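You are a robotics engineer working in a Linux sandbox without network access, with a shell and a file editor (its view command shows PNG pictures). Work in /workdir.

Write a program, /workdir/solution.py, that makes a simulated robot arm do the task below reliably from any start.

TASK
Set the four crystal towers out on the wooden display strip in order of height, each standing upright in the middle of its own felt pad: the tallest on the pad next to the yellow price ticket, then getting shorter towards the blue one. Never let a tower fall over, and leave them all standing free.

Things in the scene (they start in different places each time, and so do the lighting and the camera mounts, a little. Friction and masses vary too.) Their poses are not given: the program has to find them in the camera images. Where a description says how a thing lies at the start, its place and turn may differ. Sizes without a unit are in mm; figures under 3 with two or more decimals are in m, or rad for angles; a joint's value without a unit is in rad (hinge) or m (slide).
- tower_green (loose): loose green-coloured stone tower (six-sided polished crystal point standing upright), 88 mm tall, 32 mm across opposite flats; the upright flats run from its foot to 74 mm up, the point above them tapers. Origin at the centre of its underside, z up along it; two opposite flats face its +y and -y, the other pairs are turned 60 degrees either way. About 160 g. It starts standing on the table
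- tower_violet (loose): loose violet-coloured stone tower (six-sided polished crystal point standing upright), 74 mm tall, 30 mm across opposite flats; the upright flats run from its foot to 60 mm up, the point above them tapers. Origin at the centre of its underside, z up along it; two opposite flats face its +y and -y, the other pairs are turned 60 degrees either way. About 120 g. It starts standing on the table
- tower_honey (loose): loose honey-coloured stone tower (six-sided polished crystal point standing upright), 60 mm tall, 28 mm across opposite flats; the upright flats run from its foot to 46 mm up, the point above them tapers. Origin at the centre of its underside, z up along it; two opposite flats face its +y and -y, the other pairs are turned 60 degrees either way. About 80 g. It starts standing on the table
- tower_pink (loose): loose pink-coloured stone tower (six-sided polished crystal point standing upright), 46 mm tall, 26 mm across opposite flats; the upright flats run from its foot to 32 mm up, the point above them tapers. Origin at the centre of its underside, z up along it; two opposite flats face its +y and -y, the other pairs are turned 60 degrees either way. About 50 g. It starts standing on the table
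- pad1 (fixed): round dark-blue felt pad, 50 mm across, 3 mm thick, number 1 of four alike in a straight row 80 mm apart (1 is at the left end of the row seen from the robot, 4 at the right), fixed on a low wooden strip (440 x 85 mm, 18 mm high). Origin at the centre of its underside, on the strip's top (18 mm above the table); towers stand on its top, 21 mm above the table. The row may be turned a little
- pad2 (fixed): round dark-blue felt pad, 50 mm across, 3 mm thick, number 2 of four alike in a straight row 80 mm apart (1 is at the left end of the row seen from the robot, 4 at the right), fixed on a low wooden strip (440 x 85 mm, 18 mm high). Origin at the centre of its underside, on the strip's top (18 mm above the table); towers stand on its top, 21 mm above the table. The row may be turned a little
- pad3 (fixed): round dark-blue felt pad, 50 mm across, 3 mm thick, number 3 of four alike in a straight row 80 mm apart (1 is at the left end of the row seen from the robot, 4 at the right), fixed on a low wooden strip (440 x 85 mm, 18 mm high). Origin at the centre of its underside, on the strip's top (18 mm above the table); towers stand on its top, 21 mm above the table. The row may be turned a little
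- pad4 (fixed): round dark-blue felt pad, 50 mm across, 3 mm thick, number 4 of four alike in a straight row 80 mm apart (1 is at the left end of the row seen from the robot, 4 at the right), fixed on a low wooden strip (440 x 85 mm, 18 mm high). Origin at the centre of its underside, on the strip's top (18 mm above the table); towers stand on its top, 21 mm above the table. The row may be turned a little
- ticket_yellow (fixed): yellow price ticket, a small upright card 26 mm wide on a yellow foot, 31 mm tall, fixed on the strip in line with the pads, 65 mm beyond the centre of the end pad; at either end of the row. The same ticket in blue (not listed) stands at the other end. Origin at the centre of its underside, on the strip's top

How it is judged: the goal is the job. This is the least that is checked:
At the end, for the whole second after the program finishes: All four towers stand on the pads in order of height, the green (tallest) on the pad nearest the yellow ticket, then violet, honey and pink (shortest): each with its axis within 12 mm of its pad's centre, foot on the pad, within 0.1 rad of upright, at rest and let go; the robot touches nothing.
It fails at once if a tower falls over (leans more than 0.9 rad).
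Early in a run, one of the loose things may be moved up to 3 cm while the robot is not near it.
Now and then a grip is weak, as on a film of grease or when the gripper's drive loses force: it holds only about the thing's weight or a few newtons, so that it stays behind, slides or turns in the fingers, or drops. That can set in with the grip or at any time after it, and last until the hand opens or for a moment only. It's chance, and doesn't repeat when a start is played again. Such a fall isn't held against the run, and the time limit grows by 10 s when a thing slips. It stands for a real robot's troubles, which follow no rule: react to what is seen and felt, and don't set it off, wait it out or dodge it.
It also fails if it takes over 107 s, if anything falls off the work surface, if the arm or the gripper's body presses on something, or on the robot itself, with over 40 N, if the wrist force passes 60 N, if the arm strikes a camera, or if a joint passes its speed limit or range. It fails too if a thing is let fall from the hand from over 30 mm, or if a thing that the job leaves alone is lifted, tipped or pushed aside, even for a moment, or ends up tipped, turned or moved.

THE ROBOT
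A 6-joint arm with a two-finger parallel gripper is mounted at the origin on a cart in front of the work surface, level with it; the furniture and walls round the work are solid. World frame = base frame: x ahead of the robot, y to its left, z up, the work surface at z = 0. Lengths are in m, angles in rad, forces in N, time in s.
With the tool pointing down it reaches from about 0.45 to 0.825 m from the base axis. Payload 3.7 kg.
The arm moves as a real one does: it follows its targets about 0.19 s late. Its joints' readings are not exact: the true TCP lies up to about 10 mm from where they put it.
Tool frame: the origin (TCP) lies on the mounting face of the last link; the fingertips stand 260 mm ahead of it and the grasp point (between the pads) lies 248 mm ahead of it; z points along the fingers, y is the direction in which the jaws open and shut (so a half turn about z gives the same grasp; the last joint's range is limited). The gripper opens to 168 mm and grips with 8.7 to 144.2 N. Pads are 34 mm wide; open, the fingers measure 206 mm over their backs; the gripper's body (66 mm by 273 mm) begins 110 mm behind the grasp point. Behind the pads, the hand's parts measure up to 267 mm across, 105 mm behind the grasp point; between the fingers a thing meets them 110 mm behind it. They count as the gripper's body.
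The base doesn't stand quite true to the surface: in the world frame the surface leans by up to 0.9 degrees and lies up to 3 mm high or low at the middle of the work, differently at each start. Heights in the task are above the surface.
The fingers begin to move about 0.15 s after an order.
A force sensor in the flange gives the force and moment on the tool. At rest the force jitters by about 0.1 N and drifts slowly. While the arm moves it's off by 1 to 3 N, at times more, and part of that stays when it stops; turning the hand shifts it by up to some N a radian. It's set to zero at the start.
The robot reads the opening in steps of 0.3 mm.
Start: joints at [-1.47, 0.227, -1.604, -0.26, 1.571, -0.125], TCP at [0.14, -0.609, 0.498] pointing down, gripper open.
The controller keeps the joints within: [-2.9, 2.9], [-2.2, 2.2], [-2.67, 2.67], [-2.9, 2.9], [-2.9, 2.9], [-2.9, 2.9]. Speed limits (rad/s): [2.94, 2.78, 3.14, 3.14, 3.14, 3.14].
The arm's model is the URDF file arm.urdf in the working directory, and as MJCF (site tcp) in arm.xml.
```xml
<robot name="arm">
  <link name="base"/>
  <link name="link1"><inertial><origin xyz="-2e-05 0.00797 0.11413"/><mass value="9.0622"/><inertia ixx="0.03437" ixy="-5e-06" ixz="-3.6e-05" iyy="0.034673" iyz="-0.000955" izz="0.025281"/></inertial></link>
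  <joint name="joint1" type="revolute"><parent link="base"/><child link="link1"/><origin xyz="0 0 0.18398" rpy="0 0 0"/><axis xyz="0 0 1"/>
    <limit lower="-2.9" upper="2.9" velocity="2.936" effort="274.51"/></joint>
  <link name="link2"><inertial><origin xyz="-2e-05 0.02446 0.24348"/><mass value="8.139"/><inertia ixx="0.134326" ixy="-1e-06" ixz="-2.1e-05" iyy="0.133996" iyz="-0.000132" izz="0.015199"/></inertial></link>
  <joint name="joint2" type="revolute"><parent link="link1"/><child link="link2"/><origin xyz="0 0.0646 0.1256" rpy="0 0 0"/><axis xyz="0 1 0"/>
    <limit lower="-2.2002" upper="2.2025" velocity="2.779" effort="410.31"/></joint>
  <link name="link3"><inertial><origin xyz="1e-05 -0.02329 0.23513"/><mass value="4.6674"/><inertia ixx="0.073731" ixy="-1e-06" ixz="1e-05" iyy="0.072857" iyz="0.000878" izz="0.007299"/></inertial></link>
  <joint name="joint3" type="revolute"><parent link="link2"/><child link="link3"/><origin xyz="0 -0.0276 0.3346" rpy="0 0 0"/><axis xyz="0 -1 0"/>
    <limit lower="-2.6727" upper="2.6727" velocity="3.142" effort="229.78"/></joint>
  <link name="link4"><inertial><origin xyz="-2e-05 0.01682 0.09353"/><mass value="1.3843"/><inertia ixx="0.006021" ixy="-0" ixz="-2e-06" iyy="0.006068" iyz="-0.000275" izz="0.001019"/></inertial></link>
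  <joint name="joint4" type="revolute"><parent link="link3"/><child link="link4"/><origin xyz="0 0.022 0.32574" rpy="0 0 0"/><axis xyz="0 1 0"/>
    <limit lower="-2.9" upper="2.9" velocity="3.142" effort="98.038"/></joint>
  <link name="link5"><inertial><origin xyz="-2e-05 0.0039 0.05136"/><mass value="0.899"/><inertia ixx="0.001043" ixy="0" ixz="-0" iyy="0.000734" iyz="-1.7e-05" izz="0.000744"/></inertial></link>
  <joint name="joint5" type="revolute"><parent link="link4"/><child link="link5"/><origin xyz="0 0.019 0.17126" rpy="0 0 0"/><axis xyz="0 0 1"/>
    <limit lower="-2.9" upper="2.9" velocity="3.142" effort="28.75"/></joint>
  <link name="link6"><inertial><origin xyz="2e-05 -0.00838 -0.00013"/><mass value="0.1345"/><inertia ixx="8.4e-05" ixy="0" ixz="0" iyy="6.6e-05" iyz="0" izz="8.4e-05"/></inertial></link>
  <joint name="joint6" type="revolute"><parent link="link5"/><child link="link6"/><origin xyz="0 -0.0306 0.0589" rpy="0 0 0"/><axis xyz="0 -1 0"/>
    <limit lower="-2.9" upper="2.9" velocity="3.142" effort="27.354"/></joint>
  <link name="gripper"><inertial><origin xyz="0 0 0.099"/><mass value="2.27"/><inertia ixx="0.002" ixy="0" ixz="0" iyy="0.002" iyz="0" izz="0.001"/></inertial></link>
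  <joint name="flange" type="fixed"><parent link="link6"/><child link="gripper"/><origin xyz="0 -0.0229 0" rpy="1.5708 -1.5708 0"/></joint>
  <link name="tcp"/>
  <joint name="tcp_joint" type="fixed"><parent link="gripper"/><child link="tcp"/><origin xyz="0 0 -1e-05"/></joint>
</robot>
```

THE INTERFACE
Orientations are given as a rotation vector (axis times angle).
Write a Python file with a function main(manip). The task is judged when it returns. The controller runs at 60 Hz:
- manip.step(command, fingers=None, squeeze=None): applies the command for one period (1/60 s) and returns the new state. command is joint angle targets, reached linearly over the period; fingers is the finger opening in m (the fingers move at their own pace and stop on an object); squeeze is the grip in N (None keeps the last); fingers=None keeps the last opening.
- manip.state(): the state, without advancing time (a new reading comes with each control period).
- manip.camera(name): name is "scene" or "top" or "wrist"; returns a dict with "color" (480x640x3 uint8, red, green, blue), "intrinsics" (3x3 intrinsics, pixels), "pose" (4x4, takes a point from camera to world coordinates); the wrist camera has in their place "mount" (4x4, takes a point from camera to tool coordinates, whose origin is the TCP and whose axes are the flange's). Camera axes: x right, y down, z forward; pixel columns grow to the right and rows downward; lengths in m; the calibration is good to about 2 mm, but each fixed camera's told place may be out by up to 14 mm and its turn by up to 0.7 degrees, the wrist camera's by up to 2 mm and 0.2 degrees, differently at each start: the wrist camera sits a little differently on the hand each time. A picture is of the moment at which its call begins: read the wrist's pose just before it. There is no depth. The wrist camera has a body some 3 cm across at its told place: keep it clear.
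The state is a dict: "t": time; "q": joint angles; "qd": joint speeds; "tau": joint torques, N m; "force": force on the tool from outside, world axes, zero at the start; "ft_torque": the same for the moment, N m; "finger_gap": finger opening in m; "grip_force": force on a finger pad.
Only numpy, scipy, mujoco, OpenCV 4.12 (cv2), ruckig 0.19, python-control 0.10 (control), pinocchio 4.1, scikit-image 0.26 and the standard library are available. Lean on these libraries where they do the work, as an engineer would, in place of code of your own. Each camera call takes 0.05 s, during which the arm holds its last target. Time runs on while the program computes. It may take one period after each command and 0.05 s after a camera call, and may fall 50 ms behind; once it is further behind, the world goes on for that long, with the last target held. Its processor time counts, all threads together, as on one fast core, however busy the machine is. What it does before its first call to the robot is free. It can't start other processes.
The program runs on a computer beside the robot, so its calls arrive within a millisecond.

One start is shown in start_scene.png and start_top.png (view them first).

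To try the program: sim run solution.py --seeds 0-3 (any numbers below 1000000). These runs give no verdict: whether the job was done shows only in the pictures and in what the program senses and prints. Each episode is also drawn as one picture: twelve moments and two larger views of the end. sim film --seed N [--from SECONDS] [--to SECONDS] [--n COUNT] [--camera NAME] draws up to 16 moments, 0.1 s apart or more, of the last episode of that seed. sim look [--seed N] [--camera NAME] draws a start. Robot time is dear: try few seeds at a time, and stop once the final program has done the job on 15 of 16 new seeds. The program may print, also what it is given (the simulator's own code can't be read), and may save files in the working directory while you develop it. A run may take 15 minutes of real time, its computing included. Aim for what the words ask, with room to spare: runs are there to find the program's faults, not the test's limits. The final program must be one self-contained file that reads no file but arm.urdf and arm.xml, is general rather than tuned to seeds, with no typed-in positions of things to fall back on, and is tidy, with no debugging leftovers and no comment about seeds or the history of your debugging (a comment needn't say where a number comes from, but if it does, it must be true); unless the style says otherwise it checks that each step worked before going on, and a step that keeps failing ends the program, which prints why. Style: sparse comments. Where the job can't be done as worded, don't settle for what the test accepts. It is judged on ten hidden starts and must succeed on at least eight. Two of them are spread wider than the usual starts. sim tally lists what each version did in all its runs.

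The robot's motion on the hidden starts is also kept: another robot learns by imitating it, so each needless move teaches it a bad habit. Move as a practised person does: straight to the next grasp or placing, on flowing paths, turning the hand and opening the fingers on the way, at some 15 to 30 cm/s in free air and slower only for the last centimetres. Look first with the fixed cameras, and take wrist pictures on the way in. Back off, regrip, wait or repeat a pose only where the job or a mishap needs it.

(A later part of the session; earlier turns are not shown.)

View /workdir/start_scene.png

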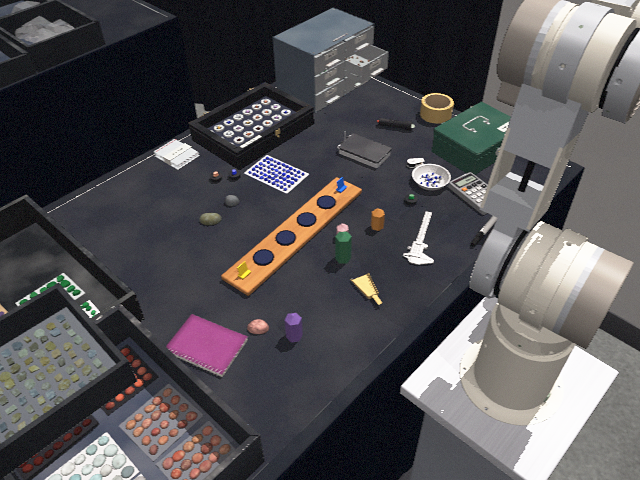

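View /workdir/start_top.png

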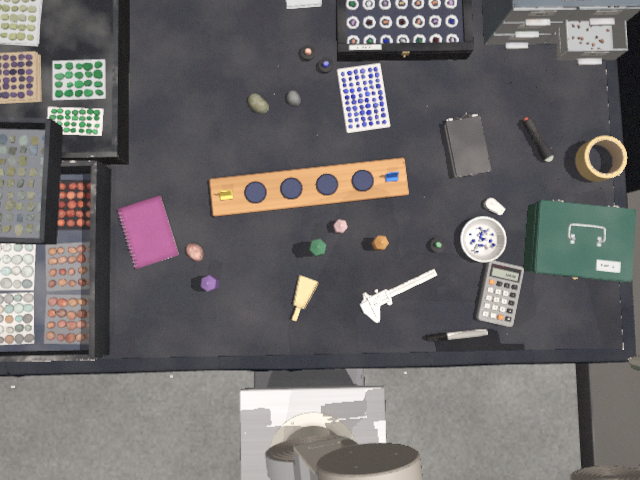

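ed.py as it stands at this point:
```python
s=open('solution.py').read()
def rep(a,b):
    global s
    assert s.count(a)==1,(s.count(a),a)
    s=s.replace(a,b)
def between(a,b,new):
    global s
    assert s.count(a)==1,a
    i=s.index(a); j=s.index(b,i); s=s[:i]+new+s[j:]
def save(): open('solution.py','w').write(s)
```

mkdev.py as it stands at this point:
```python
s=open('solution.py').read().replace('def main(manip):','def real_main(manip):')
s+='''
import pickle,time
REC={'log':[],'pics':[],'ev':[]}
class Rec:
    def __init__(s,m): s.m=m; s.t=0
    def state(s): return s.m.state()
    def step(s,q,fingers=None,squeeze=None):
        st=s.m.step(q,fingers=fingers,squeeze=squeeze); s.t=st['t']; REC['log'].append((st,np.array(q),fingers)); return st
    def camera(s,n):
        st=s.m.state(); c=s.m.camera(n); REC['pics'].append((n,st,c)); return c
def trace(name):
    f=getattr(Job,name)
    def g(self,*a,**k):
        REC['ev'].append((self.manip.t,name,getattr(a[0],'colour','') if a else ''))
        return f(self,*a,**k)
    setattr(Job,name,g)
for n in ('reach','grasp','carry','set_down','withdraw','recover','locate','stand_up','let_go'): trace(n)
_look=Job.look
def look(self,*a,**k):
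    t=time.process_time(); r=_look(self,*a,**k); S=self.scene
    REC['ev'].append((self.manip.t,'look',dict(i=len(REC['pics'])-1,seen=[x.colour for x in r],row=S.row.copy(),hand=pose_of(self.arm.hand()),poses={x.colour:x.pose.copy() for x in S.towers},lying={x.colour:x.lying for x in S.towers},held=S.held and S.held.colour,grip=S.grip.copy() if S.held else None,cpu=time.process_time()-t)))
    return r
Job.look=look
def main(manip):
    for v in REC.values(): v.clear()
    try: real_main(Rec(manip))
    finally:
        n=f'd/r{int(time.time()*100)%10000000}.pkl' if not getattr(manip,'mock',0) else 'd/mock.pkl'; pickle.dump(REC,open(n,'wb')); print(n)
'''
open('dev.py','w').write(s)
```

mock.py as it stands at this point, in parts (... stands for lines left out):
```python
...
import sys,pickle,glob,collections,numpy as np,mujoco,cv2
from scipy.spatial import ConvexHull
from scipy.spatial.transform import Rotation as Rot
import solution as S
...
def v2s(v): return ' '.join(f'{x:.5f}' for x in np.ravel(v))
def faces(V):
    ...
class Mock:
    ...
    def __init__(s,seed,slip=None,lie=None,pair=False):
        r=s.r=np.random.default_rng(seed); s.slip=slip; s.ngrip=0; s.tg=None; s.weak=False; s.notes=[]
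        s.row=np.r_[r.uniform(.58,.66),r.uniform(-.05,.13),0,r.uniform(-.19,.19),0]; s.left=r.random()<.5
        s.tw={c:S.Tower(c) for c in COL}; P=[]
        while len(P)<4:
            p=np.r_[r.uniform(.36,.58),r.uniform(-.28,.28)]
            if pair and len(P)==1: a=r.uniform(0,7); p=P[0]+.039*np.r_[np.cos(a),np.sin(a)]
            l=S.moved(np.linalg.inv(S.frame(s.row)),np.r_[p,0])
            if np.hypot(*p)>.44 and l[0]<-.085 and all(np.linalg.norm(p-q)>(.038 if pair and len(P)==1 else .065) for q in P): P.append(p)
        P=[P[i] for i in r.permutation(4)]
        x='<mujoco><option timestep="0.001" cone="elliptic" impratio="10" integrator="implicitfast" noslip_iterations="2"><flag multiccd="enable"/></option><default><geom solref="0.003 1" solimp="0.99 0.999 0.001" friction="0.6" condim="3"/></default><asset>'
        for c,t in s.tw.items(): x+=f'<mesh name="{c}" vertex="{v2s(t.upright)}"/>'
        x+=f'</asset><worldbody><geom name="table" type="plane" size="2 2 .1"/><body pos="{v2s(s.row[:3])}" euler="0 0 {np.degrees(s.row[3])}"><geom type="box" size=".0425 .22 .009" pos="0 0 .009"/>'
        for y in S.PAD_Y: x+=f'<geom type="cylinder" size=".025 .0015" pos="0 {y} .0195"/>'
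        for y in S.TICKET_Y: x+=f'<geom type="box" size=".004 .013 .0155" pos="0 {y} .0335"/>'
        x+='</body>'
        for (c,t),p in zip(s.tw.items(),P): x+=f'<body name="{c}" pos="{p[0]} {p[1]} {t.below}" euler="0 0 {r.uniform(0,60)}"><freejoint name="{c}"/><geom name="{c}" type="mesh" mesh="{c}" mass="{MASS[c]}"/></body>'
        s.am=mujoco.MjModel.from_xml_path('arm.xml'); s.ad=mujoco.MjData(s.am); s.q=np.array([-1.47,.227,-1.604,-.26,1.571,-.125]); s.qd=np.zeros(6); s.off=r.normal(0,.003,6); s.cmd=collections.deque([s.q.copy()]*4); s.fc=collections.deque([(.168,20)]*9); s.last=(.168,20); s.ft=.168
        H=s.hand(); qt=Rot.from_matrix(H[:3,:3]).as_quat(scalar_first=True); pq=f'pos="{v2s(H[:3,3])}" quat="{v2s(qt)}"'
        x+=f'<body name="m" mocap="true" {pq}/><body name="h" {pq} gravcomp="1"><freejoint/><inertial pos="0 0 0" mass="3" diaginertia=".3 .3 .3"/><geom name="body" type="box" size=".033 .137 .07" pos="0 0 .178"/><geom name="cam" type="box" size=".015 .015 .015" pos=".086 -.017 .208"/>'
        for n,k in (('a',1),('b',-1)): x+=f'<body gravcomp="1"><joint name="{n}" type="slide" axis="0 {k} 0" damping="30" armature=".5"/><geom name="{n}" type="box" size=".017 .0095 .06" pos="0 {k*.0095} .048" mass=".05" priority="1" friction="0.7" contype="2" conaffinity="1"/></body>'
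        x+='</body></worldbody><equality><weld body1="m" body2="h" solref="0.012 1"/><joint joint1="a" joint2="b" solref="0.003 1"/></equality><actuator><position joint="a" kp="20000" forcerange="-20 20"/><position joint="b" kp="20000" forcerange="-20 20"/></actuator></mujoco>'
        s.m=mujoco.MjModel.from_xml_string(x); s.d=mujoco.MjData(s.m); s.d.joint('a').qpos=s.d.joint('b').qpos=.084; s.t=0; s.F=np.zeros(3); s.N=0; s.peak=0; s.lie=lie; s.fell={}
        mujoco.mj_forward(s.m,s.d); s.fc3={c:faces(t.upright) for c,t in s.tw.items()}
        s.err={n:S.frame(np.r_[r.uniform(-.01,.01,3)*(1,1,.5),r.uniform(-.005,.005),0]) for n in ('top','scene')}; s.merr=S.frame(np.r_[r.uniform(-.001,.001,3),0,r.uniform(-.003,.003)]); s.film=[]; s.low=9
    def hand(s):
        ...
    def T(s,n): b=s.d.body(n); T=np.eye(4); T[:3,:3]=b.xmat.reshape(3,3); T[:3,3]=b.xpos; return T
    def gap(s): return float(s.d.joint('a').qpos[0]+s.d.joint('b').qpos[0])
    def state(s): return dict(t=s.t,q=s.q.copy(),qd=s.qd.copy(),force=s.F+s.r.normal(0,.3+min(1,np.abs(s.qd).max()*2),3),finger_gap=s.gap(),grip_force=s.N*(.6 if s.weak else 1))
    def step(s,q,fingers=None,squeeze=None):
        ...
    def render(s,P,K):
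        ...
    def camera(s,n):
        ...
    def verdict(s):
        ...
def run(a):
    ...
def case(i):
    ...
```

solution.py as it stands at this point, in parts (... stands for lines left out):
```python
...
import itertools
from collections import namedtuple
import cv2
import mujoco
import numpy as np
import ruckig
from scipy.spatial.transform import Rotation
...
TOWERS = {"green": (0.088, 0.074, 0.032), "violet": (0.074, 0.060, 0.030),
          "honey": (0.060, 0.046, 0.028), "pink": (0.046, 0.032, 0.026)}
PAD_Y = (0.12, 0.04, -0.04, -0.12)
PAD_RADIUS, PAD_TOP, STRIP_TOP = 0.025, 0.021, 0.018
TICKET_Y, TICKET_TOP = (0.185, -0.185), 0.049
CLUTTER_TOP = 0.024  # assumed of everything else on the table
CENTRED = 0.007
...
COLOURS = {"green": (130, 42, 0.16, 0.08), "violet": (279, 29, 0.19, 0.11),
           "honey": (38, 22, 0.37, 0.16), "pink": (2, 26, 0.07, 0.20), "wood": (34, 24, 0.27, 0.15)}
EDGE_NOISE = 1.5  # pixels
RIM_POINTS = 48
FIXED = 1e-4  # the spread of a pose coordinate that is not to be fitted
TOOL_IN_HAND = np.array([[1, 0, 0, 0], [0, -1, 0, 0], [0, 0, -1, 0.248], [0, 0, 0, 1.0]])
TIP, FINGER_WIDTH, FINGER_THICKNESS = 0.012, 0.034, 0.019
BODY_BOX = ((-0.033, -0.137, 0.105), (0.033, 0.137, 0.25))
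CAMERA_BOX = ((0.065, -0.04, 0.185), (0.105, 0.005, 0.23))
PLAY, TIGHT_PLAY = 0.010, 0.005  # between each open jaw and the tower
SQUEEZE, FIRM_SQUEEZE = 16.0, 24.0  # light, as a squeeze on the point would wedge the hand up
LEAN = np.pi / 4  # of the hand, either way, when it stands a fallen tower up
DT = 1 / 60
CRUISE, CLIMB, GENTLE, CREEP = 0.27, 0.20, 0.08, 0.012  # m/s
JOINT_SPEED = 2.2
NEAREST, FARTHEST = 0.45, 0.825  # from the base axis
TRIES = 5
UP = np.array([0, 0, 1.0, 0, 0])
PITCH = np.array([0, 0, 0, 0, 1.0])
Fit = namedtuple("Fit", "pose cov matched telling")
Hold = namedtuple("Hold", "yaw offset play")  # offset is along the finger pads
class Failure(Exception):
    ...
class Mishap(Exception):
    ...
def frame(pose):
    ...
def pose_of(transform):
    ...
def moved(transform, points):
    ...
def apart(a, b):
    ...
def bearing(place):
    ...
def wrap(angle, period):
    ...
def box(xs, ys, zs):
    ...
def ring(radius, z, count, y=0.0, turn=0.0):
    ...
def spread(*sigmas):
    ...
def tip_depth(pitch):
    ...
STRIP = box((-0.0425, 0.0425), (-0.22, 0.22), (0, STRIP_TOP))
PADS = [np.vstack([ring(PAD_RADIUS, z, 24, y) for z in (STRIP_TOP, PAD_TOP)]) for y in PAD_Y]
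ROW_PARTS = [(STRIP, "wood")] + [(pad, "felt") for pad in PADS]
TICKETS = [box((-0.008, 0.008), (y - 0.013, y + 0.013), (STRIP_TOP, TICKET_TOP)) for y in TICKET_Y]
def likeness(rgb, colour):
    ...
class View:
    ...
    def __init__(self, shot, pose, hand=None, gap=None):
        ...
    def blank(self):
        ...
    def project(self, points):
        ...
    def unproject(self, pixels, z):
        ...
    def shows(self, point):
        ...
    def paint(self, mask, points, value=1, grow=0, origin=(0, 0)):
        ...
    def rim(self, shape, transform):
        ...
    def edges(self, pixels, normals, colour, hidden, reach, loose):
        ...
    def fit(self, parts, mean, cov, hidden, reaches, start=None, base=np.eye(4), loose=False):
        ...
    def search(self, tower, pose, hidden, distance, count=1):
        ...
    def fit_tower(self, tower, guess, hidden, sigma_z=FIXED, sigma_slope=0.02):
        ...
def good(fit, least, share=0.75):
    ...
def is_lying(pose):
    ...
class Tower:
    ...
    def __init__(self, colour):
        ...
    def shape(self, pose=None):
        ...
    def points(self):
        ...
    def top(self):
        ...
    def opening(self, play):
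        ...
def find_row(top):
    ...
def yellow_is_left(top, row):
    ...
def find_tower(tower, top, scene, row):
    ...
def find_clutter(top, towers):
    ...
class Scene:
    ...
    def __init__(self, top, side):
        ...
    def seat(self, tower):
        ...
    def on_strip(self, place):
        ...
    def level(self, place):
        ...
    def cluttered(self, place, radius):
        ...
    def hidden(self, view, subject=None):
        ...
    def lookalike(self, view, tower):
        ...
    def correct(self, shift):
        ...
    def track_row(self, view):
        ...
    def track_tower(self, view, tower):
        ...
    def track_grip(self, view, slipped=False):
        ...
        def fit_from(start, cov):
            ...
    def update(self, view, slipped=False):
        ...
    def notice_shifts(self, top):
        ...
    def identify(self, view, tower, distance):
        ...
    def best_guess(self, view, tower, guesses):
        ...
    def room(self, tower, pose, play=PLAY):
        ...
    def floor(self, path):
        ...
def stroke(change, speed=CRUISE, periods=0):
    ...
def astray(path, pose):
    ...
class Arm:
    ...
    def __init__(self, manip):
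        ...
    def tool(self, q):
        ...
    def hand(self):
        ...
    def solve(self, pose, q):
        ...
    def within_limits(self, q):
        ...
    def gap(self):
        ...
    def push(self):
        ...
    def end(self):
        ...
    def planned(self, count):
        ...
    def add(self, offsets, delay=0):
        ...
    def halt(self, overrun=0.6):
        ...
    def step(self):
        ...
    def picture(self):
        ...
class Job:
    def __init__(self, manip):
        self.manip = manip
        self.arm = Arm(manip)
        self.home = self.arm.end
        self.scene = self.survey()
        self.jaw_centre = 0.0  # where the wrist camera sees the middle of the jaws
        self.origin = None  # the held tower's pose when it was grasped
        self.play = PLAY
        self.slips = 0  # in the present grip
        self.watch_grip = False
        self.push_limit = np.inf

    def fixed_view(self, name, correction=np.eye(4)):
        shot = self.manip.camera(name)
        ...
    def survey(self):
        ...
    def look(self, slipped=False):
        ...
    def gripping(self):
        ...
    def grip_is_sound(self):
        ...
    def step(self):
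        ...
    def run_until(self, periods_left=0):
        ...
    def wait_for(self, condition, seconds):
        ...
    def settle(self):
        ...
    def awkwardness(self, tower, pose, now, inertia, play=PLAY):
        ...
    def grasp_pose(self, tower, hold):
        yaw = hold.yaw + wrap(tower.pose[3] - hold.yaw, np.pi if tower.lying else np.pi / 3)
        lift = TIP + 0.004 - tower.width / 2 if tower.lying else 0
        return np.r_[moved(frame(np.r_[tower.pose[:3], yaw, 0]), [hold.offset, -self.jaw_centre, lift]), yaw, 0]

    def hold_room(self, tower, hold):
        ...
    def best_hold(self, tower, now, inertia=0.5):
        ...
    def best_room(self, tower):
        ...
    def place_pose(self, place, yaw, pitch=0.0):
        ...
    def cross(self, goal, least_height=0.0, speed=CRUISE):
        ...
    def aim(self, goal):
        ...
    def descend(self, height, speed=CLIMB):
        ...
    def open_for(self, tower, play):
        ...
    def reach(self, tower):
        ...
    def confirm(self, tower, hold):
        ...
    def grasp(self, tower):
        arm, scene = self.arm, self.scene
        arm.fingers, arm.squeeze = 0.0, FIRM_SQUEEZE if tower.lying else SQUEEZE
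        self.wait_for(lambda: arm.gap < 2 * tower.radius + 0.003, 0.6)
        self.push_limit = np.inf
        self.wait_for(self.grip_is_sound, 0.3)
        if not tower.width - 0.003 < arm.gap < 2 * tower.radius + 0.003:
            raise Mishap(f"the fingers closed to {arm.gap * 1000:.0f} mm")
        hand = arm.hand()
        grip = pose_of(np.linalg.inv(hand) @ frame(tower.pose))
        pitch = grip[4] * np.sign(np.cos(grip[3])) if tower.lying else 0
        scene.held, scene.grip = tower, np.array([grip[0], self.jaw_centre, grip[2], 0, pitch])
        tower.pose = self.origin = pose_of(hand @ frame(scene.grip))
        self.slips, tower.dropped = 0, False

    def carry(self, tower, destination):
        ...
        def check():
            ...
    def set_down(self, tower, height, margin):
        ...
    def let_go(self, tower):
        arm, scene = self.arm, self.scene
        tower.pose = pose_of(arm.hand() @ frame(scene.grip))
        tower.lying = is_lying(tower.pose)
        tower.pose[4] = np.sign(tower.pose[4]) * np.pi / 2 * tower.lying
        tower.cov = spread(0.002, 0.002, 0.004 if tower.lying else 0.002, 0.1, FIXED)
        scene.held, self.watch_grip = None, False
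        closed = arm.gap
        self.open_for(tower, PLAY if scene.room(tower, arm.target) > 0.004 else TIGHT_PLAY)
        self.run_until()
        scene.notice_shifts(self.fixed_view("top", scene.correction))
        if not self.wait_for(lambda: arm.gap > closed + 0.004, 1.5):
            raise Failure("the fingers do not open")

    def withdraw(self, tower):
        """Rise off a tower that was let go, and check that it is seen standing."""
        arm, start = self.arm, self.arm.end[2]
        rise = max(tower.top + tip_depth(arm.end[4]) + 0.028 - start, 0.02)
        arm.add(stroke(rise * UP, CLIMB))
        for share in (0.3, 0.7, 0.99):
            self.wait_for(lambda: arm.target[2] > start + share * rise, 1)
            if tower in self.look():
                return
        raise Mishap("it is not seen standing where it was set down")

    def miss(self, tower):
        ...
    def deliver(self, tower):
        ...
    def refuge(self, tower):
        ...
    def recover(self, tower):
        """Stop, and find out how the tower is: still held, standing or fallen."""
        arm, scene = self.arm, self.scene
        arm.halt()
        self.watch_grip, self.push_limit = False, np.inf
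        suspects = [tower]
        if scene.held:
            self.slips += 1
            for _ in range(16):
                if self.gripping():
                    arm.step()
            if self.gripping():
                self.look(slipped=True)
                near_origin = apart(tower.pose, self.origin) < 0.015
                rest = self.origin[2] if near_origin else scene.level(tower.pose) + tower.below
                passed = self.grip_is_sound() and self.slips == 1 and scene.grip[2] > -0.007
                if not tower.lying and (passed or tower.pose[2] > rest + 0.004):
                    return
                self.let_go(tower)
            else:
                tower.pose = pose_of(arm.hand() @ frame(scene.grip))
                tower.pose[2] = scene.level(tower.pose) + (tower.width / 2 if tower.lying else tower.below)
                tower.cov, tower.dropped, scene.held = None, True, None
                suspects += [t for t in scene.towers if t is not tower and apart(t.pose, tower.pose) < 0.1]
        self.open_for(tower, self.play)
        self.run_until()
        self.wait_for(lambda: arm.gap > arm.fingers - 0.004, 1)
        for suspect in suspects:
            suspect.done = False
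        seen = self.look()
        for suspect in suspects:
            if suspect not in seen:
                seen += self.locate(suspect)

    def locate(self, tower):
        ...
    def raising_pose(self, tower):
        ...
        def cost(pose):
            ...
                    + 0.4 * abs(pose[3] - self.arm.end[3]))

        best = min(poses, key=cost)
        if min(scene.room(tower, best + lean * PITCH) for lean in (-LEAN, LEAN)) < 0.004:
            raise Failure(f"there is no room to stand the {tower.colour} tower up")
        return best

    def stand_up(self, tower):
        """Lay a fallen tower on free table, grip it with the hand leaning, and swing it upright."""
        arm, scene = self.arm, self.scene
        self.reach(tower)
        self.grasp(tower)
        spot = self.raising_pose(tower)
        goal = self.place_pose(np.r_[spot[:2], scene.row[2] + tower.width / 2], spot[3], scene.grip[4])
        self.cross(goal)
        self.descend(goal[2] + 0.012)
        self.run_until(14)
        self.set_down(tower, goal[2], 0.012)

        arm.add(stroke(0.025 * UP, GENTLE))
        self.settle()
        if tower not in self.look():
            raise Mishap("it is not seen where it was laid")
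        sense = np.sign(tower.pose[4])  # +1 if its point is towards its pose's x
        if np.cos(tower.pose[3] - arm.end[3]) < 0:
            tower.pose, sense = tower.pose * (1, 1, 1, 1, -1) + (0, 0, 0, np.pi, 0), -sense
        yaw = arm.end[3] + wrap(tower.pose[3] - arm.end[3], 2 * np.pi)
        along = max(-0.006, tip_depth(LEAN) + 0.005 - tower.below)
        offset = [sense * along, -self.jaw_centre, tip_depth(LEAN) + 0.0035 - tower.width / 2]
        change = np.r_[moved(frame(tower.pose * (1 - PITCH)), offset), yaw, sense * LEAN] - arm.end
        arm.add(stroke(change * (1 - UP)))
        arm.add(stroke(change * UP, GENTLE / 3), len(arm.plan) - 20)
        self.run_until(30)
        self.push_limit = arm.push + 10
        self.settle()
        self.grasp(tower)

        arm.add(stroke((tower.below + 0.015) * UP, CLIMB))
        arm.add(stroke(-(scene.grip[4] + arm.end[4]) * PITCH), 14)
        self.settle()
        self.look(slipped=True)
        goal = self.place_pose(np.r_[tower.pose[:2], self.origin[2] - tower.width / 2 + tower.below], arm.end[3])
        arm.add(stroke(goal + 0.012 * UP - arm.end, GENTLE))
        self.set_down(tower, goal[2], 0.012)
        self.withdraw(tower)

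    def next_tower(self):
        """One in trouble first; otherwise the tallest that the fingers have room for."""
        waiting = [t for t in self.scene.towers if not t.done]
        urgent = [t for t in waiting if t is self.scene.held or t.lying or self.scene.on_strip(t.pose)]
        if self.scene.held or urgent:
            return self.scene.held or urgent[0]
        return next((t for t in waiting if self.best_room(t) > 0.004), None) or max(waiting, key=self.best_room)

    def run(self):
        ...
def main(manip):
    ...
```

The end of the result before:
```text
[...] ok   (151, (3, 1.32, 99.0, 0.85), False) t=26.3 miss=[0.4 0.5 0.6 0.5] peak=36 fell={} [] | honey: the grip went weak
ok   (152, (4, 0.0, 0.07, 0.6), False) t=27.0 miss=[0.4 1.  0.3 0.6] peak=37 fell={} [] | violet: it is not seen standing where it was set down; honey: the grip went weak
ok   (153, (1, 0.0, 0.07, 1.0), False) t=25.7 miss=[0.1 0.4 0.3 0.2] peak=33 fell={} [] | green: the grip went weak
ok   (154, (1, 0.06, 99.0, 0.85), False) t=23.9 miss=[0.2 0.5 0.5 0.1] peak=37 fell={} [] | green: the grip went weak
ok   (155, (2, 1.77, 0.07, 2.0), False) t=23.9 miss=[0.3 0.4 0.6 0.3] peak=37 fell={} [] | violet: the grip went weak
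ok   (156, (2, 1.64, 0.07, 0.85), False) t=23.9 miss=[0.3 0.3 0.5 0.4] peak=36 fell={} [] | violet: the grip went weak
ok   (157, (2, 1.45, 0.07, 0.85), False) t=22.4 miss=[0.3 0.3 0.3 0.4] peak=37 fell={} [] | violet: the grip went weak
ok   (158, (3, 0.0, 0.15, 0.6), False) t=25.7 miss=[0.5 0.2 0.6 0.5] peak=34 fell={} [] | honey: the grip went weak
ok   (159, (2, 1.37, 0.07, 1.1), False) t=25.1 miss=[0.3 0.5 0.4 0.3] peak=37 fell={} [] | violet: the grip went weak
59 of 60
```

```bash
cd /workdir; export OMP_NUM_THREADS=1 OPENBLAS_NUM_THREADS=1; 
i=0; t(){ python mock.py one "$1" | cut -c1-100; python an.py d/mock.pkl $2 $3 | sed 's/row\[[^]]*\]//; s/cpu[0-9]* //' | cut -c1-170; cp m.png m$i.png; cp p.png p$i.png; i=$((i+1)); }; t "(17, (4, 1.16, 99, 0.5), False)" 22 24.3;  t "(20, (4, 0.73, 99, 0.5), False)" 23 25.3; t "(124, (4, 0.0, 0.07, 1.0), False)" 18 22; t "(36, (2, 1.14, 99, 0.5), False)" 15 27;  t "(22, (4, 1.23, 99, 0.5), False)" 26 38; t "(3, (2, 0.71, 99, 0.5), False)" 11 17; python -c "
import cv2,numpy as np
cv2.imwrite('m.png',np.vstack([cv2.imread(f'm{i}.png')[:300] for i in range(6)]))"
```

View /workdir/m.png

```text
FAIL (17, (4, 1.16, 99, 0.5), False) t=25.5 miss=[2.00e-01 4.00e-01 4.00e-01 9.99e+02] peak=4778 fel
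   22.27 seen p    hand[ 616.4 -168.6  164.  -998.6]  pink[  590.7  -172.5    11.4  1406.6 -1557.3] 
   23.53 seen p    hand[  591.1  -172.6    47.1 -1735. ]  pink[  588.7  -172.4    11.7  1401.5 -1562.7] 
24.02 recover pink
   24.10 seen p    hand[  589.4  -172.5    24.7 -1739.5]  pink[  588.6  -172.3    11.7  1400.7 -1562.5] 
24.10 stand_up pink
24.10 reach pink
24.17 recover pink
   24.25 seen p    hand[  589.4  -172.5    23.2 -1739.7]  pink[  588.6  -172.4    11.8  1403.3 -1561.9] 
24.25 stand_up pink
24.25 reach pink
FAIL (20, (4, 0.73, 99, 0.5), False) t=26.5 miss=[3.00e-01 7.00e-01 4.00e-01 9.99e+02] peak=4796 fel
   23.08 seen p    hand[ 489.9  -69.1  187.1 -462. ]  pink[ 516.8  -26.4   16.5  985.6 1424.8] 
   23.62 seen p    hand[497.2 -56.9 132.1 235.5]  pink[ 517.3  -25.8   15.9  988.6 1435.6] 
   24.43 seen p    hand[505.3 -43.   52.8 987.7]  pink[ 517.8  -25.7   16.6 1012.8 1450.8] 
   25.03 seen p    hand[ 506.1  -43.2   29.5 1011.1]  pink[ 517.9  -25.7   16.7 1013.6 1459.9] 
25.03 grasp pink
25.10 recover pink
   25.18 seen p    hand[ 506.2  -43.2   23.6 1012.6]  pink[ 517.8  -25.8   16.5 1014.3 1467.1] 
25.18 stand_up pink
25.18 reach pink
25.25 recover pink
ok   (124, (4, 0.0, 0.07, 1.0), False) t=54.2 miss=[0.4 0.5 0.4 0.5] peak=46 fell={'pink': 19.9} low
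   18.23 seen p    hand[545.3  15.8 136.9  50.1]  pink[458.7 -85.7  24.1  57.   -0. ] 
   18.77 seen p    hand[465.7 -79.1 112.1  56.3]  pink[458.7 -86.4  24.6  58.2  -0. ] 
   19.08 seen p    hand[459.2 -86.8  53.4  57.6]  pink[458.7 -86.5  24.7  49.2  -0. ] 
19.25 grasp pink
19.55 carry pink
19.57 recover pink
   19.88 seen      hand[458.7 -87.   24.7  49.4]  pink[458.7 -86.5  23.1  49.7   0. ] 
19.88 locate pink
21.27 stand_up pink
21.27 reach pink
   21.82 seen p    hand[450.9 -83.6 107.6  48. ]  pink[  442.7   -80.     16.     47.  -1575.6] 
ok   (36, (2, 1.14, 99, 0.5), False) t=54.3 miss=[0.3 0.5 0.4 0.1] peak=46 fell={'violet': 10.4} low
15.23 set_down violet
16.48 let_go violet
   17.37 seen vp   hand[  429.4    77.9    40.6 -1074.3]  violet[  424.8    84.8    15.6 -1074.1  1570.8] 
19.40 grasp violet
   22.53 seen hp   hand[  422.7    90.4    74.6 -1074.3]  violet[  426.3    82.1    80.5 -1074.3     7.1] grip[ 10.6  -0.9  -2.1   0.  785.4]
22.53 set_down violet
24.15 let_go violet
24.38 withdraw violet
   24.77 seen p    hand[  422.9    90.5    42.2 -1074.1]  violet[  426.3    82.1    37.8 -1074.1    -0. ] 
   24.97 seen hp   hand[  423.2    90.7    74.1 -1074.1]  violet[  426.3    82.1    37.8 -1074.1    -0. ] 
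   25.20 seen hp   hand[  423.     90.6   113.4 -1074.1]  violet[  426.3    82.1    37.8 -1074.1    -0. ] 
25.20 recover violet
   25.33 seen hp   hand[  422.8    90.5   122.8 -1074.1]  violet[  426.3    82.1    37.8 -1074.1    -0. ] 
25.33 locate violet
26.95 stand_up violet
26.95 reach violet
ok   (22, (4, 1.23, 99, 0.5), False) t=69.1 miss=[0.7 0.6 0.6 0.4] peak=575 fell={'pink': 22.2} low4
26.20 set_down pink
27.47 let_go pink
   28.35 seen p    hand[ 447.   171.6   40.6 -936.8]  pink[  455.8   158.     13.7  -937.5 -1570.8] 
30.42 grasp pink
   33.57 seen      hand[ 453.8  162.1   60.7 -937.4]  pink[ 446.6  170.4   56.1 -937.4   -5.6] grip[  -4.6   -0.9  -11.     0.  -785.4]
33.57 set_down pink
35.02 let_go pink
35.23 withdraw pink
   35.58 seen      hand[ 453.9  162.1   35.7 -937.5]  pink[  440.1   182.8    24.3 -1147.9    -0. ] 
   35.73 seen      hand[ 454.   162.1   55.7 -937.5]  pink[  440.1   182.8    24.3 -1147.9    -0. ] 
   35.93 seen      hand[ 454.   162.1   86.  -937.5]  pink[  440.1   182.8    24.3 -1147.9    -0. ] 
35.93 recover pink
   36.07 seen      hand[ 453.9  162.1   95.3 -937.5]  pink[  440.1   182.8    24.3 -1147.9    -0. ] 
36.07 locate pink
37.68 stand_up pink
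37.68 reach pink
ok   (3, (2, 0.71, 99, 0.5), False) t=45.5 miss=[0.2 0.4 0.5 0.5] peak=177 fell={'violet': 8.7} low4
   11.03 seen vp   hand[ 497.6 -128.    94.4  840.7]  violet[ 513.9  -92.1   19.5 1102.9 1585.3] 
   11.28 seen vp   hand[ 497.7 -123.8   49.7 1069.8]  violet[ 514.2  -91.9   18.9 1101.6 1579.8] 
11.40 grasp violet
12.70 set_down violet
12.85 let_go violet
   13.65 seen p    hand[ 430.3 -122.4   71.  1365.9]  violet[ 437.8  -88.1   46.3 1365.9 1570.8] 
13.65 recover violet
   13.78 seen p    hand[ 430.3 -122.4   72.3 1365.9]  violet[ 437.8  -88.1   46.3 1365.9 1570.8] 
13.78 locate violet
14.93 stand_up violet
14.93 reach violet
   15.55 seen vp   hand[ 437.6 -104.8  164.5 1119.6]  violet[ 422.9 -151.6   20.3  380.9 1572.5] 
   15.90 seen vp   hand[ 428.6 -136.6  103.   619.6]  violet[ 422.6 -151.4   20.   380.5 1565.5] 
   16.15 seen v    hand[ 423.9 -149.8   50.7  407.6]  violet[ 422.5 -151.2   19.3  380.2 1562. ] 
16.27 grasp violet
```

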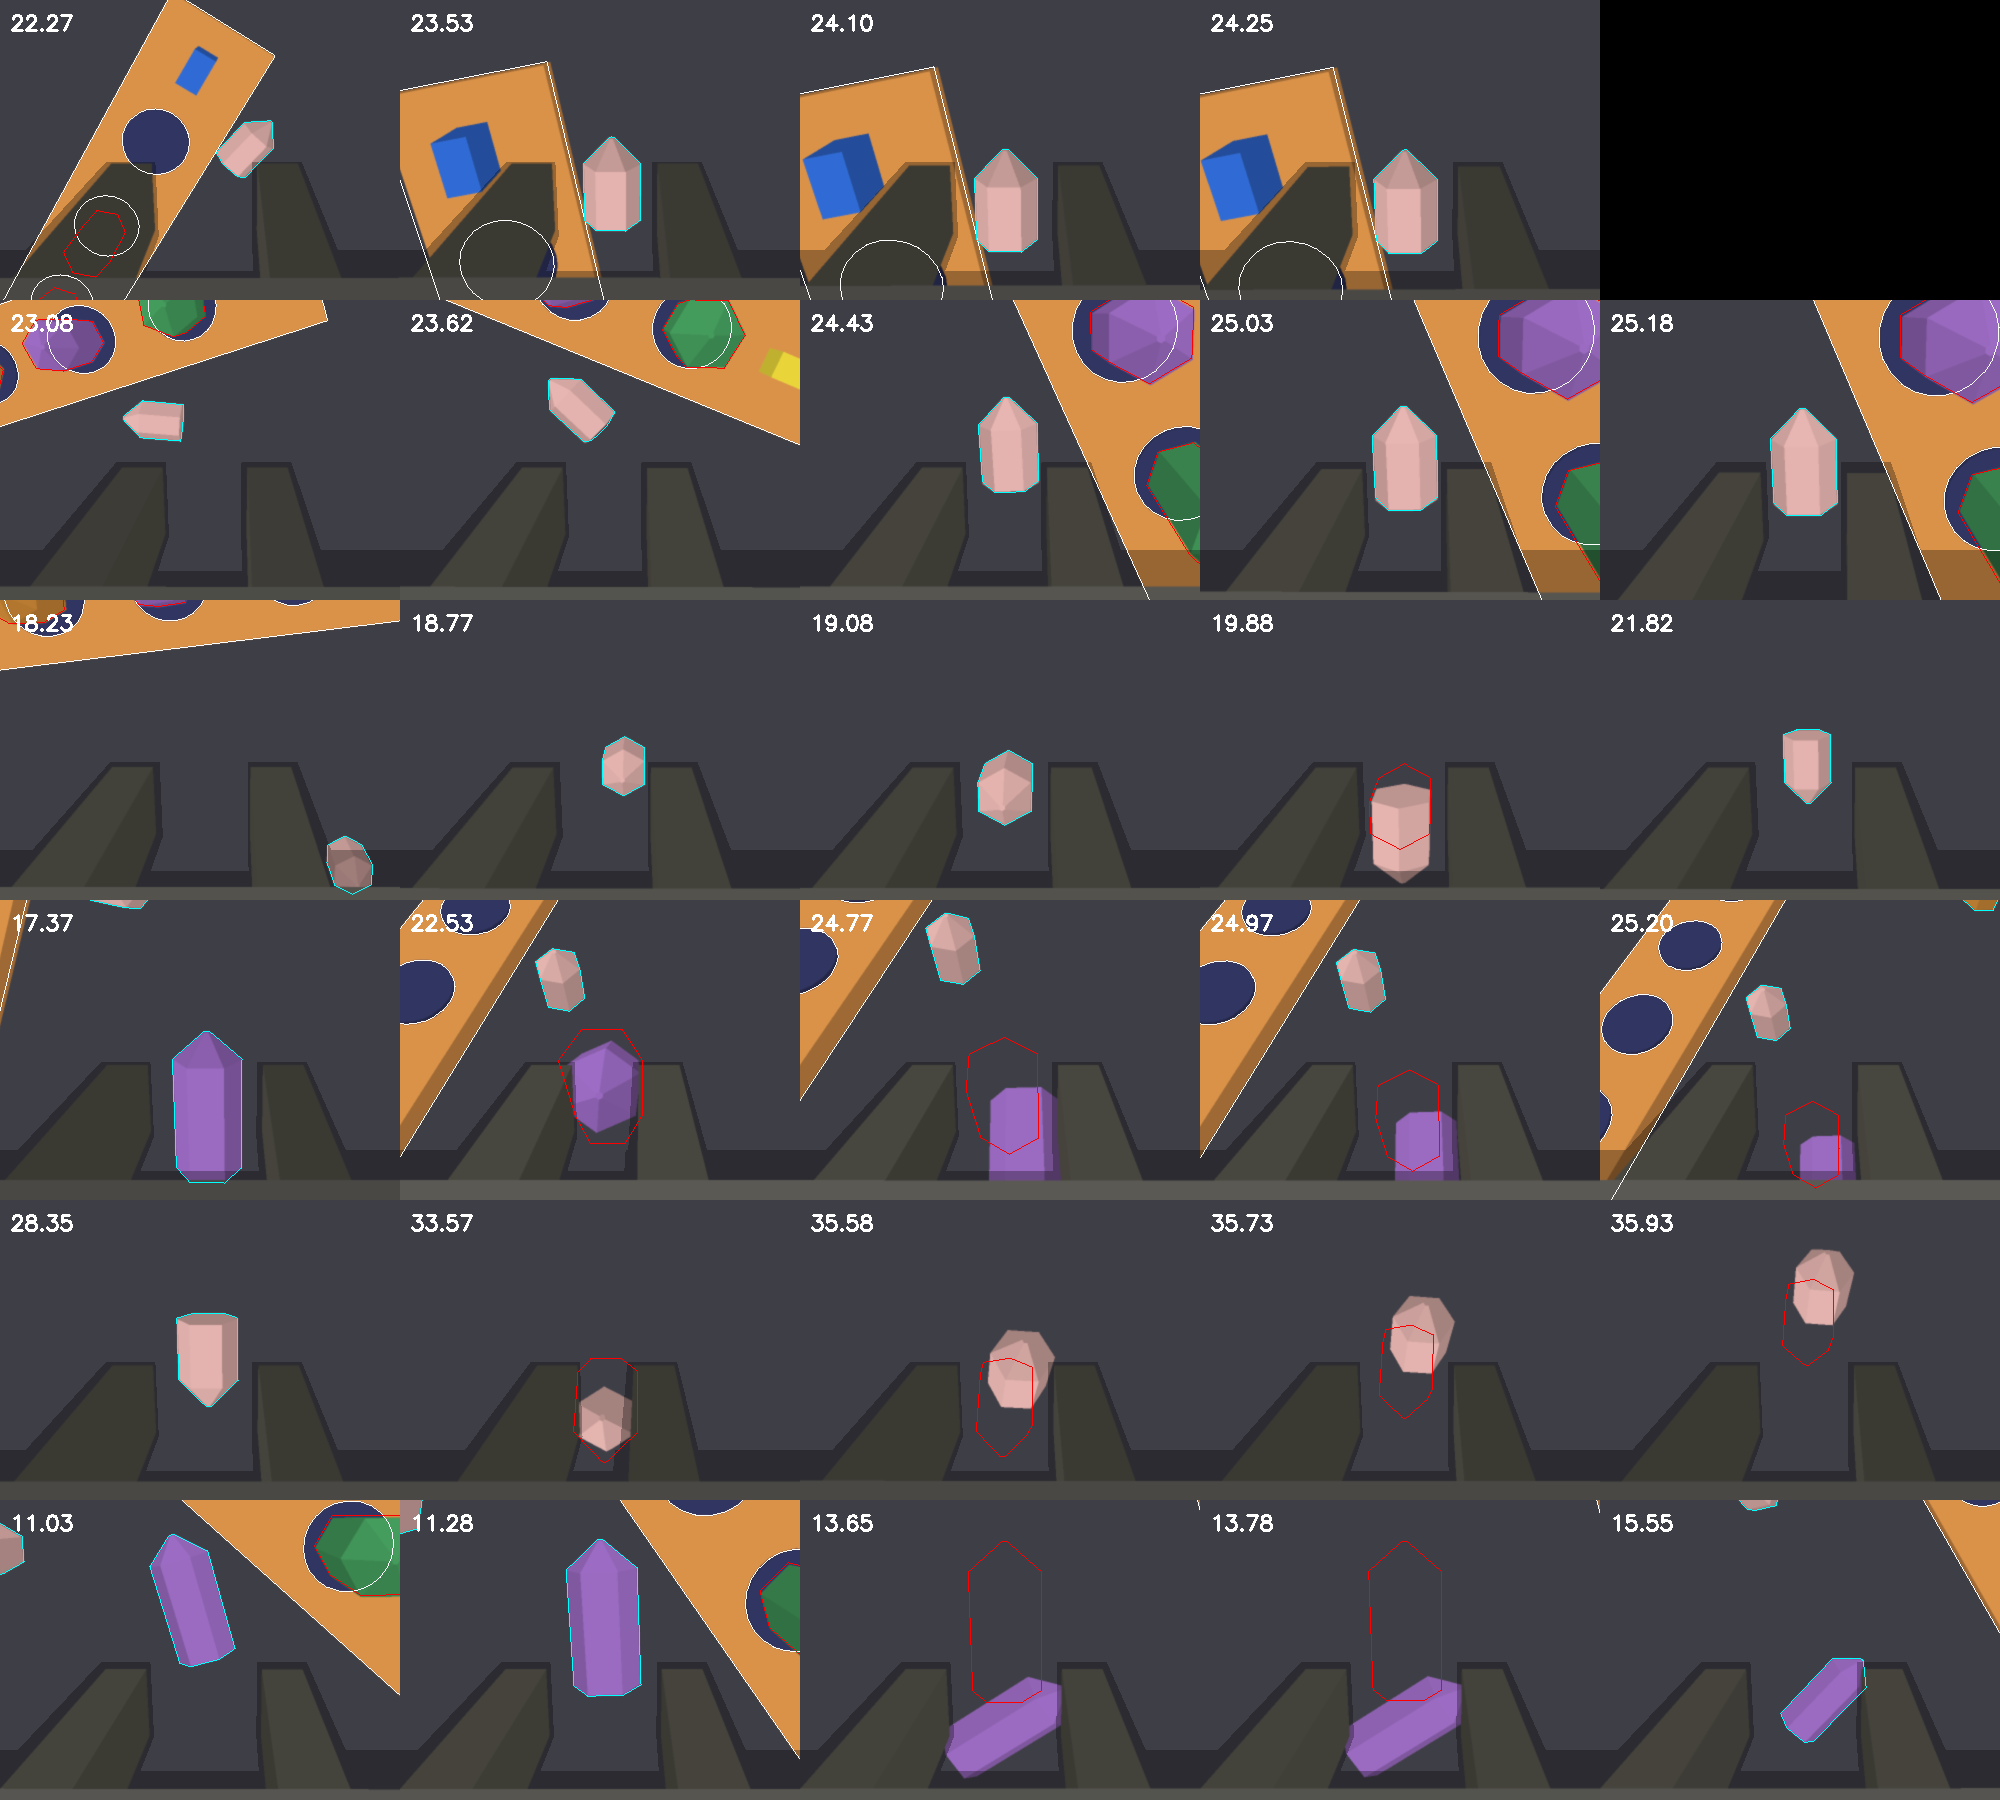

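```bash
cd /workdir; export OMP_NUM_THREADS=1 OPENBLAS_NUM_THREADS=1; python - <<'E'
from ed import *
rep('''        lift = TIP + 0.004 - tower.width / 2 if tower.lying else 0
''','''        lift = TIP + 0.004 - tower.width / 2 if tower.lying else 0
        lift = max(lift, self.lowest_grasp - tower.pose[2])
''')
rep("        self.push_limit = np.inf\n\n    def fixed_view","        self.push_limit = np.inf\n        self.lowest_grasp = -np.inf\n\n    def fixed_view")
rep('''        arm.halt()
        self.watch_grip, self.push_limit = False, np.inf
''','''        if arm.push > self.push_limit:
            arm.halt(overrun=0)
            arm.add(stroke(max(tower.top + TIP + 0.03 - arm.end[2], 0.02) * UP, CLIMB))
        else:
            arm.halt()
        self.watch_grip, self.push_limit, self.lowest_grasp = False, np.inf, -np.inf
''')
between("    def stand_up(self","    def next_tower",'''    def pull_clear(self, tower):
        """Pinch the upper side of a tower that lies against the strip, and draw it away."""
        arm, scene = self.arm, self.scene
        self.lowest_grasp = scene.row[2] + PAD_TOP + TIP + 0.001
        self.reach(tower)
        self.lowest_grasp, self.push_limit = -np.inf, np.inf
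        arm.fingers = 0.0
        self.wait_for(self.grip_is_sound, 0.6)
        across = frame(scene.row)[:3, 0]
        away = np.r_[0.04 * np.sign(across @ (tower.pose - scene.row)[:3]) * across, 0, 0]
        arm.add(stroke(away, GENTLE))
        self.settle()
        tower.pose, tower.cov = tower.pose + away, None
        self.open_for(tower, PLAY)
        self.wait_for(lambda: arm.gap > arm.fingers - 0.004, 1)
        self.withdraw(tower)

    def lay_out(self, tower):
        """Move a fallen tower to where it can be stood up, and leave the open fingers just above it."""
        arm, scene = self.arm, self.scene
        self.reach(tower)
        self.grasp(tower)
        spot = self.raising_pose(tower)
        goal = self.place_pose(np.r_[spot[:2], scene.row[2] + tower.width / 2], spot[3], scene.grip[4])
        self.cross(goal)
        self.descend(goal[2] + 0.015, 2 * GENTLE)
        self.run_until(8)
        self.set_down(tower, goal[2], 0.015)
        arm.add(stroke(0.025 * UP, GENTLE))
        self.settle()
        if tower not in self.look() or apart(tower.pose, spot) > 0.02:
            raise Mishap("it is not seen where it was laid")

    def stand_up(self, tower):
        """Grip a fallen tower with the hand leaning towards its point, and swing it upright."""
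        arm, scene = self.arm, self.scene
        beside_strip = abs(moved(np.linalg.inv(frame(scene.row)), tower.pose[:3])[0]) < 0.1
        if beside_strip and not scene.on_strip(tower.pose) and self.best_room(tower) < 0.003:
            self.pull_clear(tower)
        self.lay_out(tower)
        point = frame(tower.pose)[:3, 2] * (1, 1, 0)
        sense = np.sign(point @ frame(arm.end)[:3, 0])
        yaw = arm.end[3] + wrap(tower.pose[3] - arm.end[3], np.pi)
        offset = [sense * max(-0.006, tip_depth(LEAN) + 0.005 - tower.below), -self.jaw_centre,
                  tip_depth(LEAN) + 0.0035 - tower.width / 2]
        change = np.r_[moved(frame(np.r_[tower.pose[:3], yaw, 0]), offset), yaw, sense * LEAN] - arm.end
        arm.add(stroke(change * (1 - UP)))
        arm.add(stroke(change * UP, GENTLE / 3), len(arm.plan) - 20)
        self.run_until(30)
        self.push_limit = arm.push + 10
        self.settle()
        self.grasp(tower)

        start, table = arm.end, tower.pose[2] - tower.width / 2
        swing = -(scene.grip[4] + start[4]) * PITCH
        arm.add(stroke((tower.below + 0.015) * UP, CLIMB))
        arm.add(stroke(swing), 14)
        self.settle()
        if tower not in self.look() and tower.mishaps < 3:
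            arm.add(stroke(-swing))
            arm.add(stroke((start[2] + 0.015 - arm.end[2]) * UP, GENTLE), len(arm.plan))
            self.run_until(8)
            self.set_down(tower, start[2], 0.015)
            raise Mishap("it is not seen upright in the fingers")
        goal = self.place_pose(np.r_[tower.pose[:2], table + tower.below], start[3])
        arm.add(stroke(goal + 0.012 * UP - arm.end, GENTLE))
        self.set_down(tower, goal[2], 0.012)
        self.withdraw(tower)

''')
rep('''and check that it is seen standing."""''','''and check that it is seen where it was left."""''')
rep('"it is not seen standing where it was set down"','"it is not seen as it was left"')
rep('''        pitch = grip[4] * np.sign(np.cos(grip[3])) if tower.lying else 0
''','''        pitch = grip[4] * np.sign(np.cos(grip[3])) if tower.lying else 0
''')
rep('''        tower.lying = is_lying(tower.pose)
        tower.pose[4]''','''        if tower.lying and not is_lying(tower.pose):
            tower.lying, tower.pose[3] = False, tower.pose[3] + np.pi / 6  # it was gripped by its edges
        tower.pose[4]''')
save()
E
sed -i 's/<geom solref="0.003 1" solimp="0.99 0.999 0.001"/<geom solref="0.004 1" solimp="0.97 0.99 0.001"/; s/priority="1" friction="0.7"/priority="1" condim="4" friction="0.7 0.004"/; s/s.m.geom(n).friction\[0\]=\(.*\) if s.weak else .7/s.m.geom(n).friction[:2]=np.array([1,.006])*(\1 if s.weak else .7)/' mock.py
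python mkdev.py; python mock.py drop 0 48 | grep -v "^ok.*peak=[1-5]. fell={} .*\[\] | [a-z]* tower: the grip went weak$" | sed 's/low4=[0-9.]* //; s/ tower//g' | cut -c1-380
cat > laytest.py <<'E'
s=open('dev.py').read()
s=s.replace("def real_main(manip):","""_run=Job.run
def lay_first(self):
    arm,scene=self.arm,self.scene; t=scene.towers[1]
    self.reach(t); self.grasp(t); spot=self.raising_pose(t); print('spot',spot)
    goal=self.place_pose(np.r_[spot[:2],scene.row[2]+t.below],spot[3]); self.cross(goal); self.descend(goal[2]+.006); self.run_until(8); self.set_down(t,goal[2],.006)
    arm.add(stroke(-LEAN*PITCH)); self.settle(); self.grasp(t); scene.grip[4]=LEAN
    arm.add(stroke(.02*UP)); arm.add(stroke(2*LEAN*PITCH),10); self.settle(); print('swung',arm.state['t'])
    t.lying=True; self.set_down(t,scene.row[2]+.023,.006); arm.add(stroke(.1*UP)); self.settle(); t.cov=None
    self.locate(t); print('found',t.pose,t.lying); _run(self)
Job.run=lay_first
def real_main(manip):""")
open('dev_lay.py','w').write(s)
E
python laytest.py
```

```text
ok   (0, (1, 0.98, 99, 0.5), False) t=54.9 miss=[0.8 0.2 0.2 0.4] peak=48 fell={'green': 6.3} [] | green: the grip went weak; green: it slipped out of the fingers; green: it is not seen upright in the fingers; green: it or its neighbour is not where the hand was aimed
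ok   (6, (3, 0.98, 99, 0.5), False) t=35.0 miss=[0.4 0.7 0.4 0.3] peak=78 fell={'honey': 16.5} [] | honey: the grip went weak; honey: it slipped out of the fingers
ok   (8, (2, 1.15, 99, 0.5), False) t=51.1 miss=[0.1 0.4 0.3 0.4] peak=64 fell={'violet': 10.2} [] | violet: the grip went weak; violet: it is not seen where it was expected; violet: it is not seen where it was laid; violet: it is not seen where it was laid; violet: it is not seen as it was left
ok   (10, (3, 0.93, 99, 0.5), False) t=26.6 miss=[0.2 0.4 0.1 0.2] peak=57 fell={} [] | honey: the grip went weak; honey: it is not seen where it was expected
ok   (11, (2, 0.95, 99, 0.5), False) t=48.9 miss=[0.2 0.5 0.4 0.3] peak=75 fell={'violet': 9.6} [] | violet: the grip went weak; violet: it is not seen as it was left; violet: it is not seen where it was laid
ok   (12, (3, 1.12, 99, 0.5), False) t=39.8 miss=[0.3 0.3 0.3 0.3] peak=34 fell={'honey': 16.2} [] | honey: the grip went weak
ok   (15, (3, 0.99, 99, 0.5), False) t=25.4 miss=[0.5 0.4 3.8 0.5] peak=32 fell={} [] | honey: the grip went weak; honey: it is not seen where it was expected
ok   (17, (4, 1.16, 99, 0.5), False) t=42.5 miss=[0.3 0.3 0.4 0.3] peak=69 fell={'pink': 20.5} [] | pink: the grip went weak
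ok   (19, (2, 0.82, 99, 0.5), False) t=24.5 miss=[0.3 1.8 0.5 0.5] peak=49 fell={} [] | violet: the grip went weak; violet: it slipped out of the fingers
ok   (22, (4, 1.23, 99, 0.5), False) t=41.9 miss=[0.8 0.6 0.6 0.5] peak=38 fell={'pink': 22.2} [] | pink: the grip went weak
ok   (23, (2, 1.22, 99, 0.5), False) t=39.4 miss=[0.5 0.3 0.5 0.5] peak=34 fell={'violet': 10.9} [] | violet: the grip went weak
FAIL (24, (3, 0.71, 99, 0.5), False) t=40.2 miss=[  0.4   0.6 102.6   0.5] peak=345 fell={} ['b hits strip @24.5'] | honey: the grip went weak; honey: the fingers came down on something; honey: the fingers came down on something; honey: the fingers came down on something; honey: the fingers came down on something; honey: the fingers came down on something; stopped: the honey ke
ok   (25, (3, 1.0, 99, 0.5), False) t=41.3 miss=[0.7 0.6 0.4 0.4] peak=36 fell={'honey': 15.7} [] | honey: the grip went weak
ok   (26, (3, 0.98, 99, 0.5), False) t=40.9 miss=[0.6 2.6 0.3 0.2] peak=713 fell={'honey': 13.4} ['a hits violet @17.8'] | honey: the grip went weak
FAIL (29, (3, 1.16, 99, 0.5), False) t=25.7 miss=[4.000e-01 7.000e-01 9.990e+02 1.387e+02] peak=40 fell={} [] | honey: the grip went weak; honey: it is not seen where it was expected; honey: it is not seen where it was expected; honey: it is not seen where it was expected; honey: it is not seen where it was expected; honey: it is not seen where it was expected; stopped: the hon
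FAIL (31, (4, 1.26, 99, 0.5), False) t=46.9 miss=[5.00e-01 4.00e-01 4.00e-01 9.99e+02] peak=33 fell={} [] | pink: the grip went weak; pink: it is not seen where it was expected; pink: it is not seen where it was expected; pink: it is not seen where it was expected; pink: it is not seen where it was expected; pink: it is not seen where it was expected; stopped: the pink keeps go
FAIL (33, (3, 1.2, 99, 0.5), False) t=24.7 miss=[5.000e-01 4.000e-01 9.990e+02 2.887e+02] peak=675 fell={'honey': 14.9} ['b hits table @21.7'] | honey: the grip went weak; honey: it slipped out of the fingers; honey: it slipped out of the fingers; honey: the fingers came down on something; honey: it slipped out of the fingers; honey: it is not seen where it was expected; stoppe
FAIL (36, (2, 1.14, 99, 0.5), False) t=24.9 miss=[2.000e-01 1.675e+02 2.608e+02 1.451e+02] peak=35 fell={'violet': 10.4} [] | violet: the grip went weak; stopped: the path leaves the arm's reach
FAIL (39, (3, 0.88, 99, 0.5), False) t=26.4 miss=[3.000e-01 5.000e-01 9.990e+02 1.103e+02] peak=103 fell={'honey': 15.1} ['a hits table @25.9'] | honey: the grip went weak; honey: it slipped out of the fingers; honey: it slipped out of the fingers; honey: it or its neighbour is not where the hand was aimed; honey: it slipped out of the fingers; honey: the fingers came down on s
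FAIL (40, (2, 1.13, 99, 0.5), False) t=20.5 miss=[5.000e-01 9.990e+02 1.792e+02 3.253e+02] peak=4560 fell={'violet': 10.1} ['a hits strip @13.8'] | violet: the grip went weak; violet: the fingers came down on something; violet: the fingers came down on something; violet: the fingers came down on something; violet: the fingers came down on something; violet: the fingers came dow
FAIL (45, (3, 0.74, 99, 0.5), False) t=31.2 miss=[5.000e-01 2.000e-01 9.990e+02 4.339e+02] peak=1532 fell={'honey': 14.8} ['a hits table @30.6', 'b hits table @30.9'] | honey: the grip went weak; honey: it slipped out of the fingers; honey: it or its neighbour is not where the hand was aimed; honey: it slipped out of the fingers; honey: it slipped out of the fingers; honey: it 
FAIL (46, (1, 1.15, 99, 0.5), False) t=14.6 miss=[999.  275.1 233.2 356.3] peak=37 fell={} [] | green: the grip went weak; green: it is not seen where it was expected; green: it is not seen where it was expected; stopped: the green is lost
39 of 48
```

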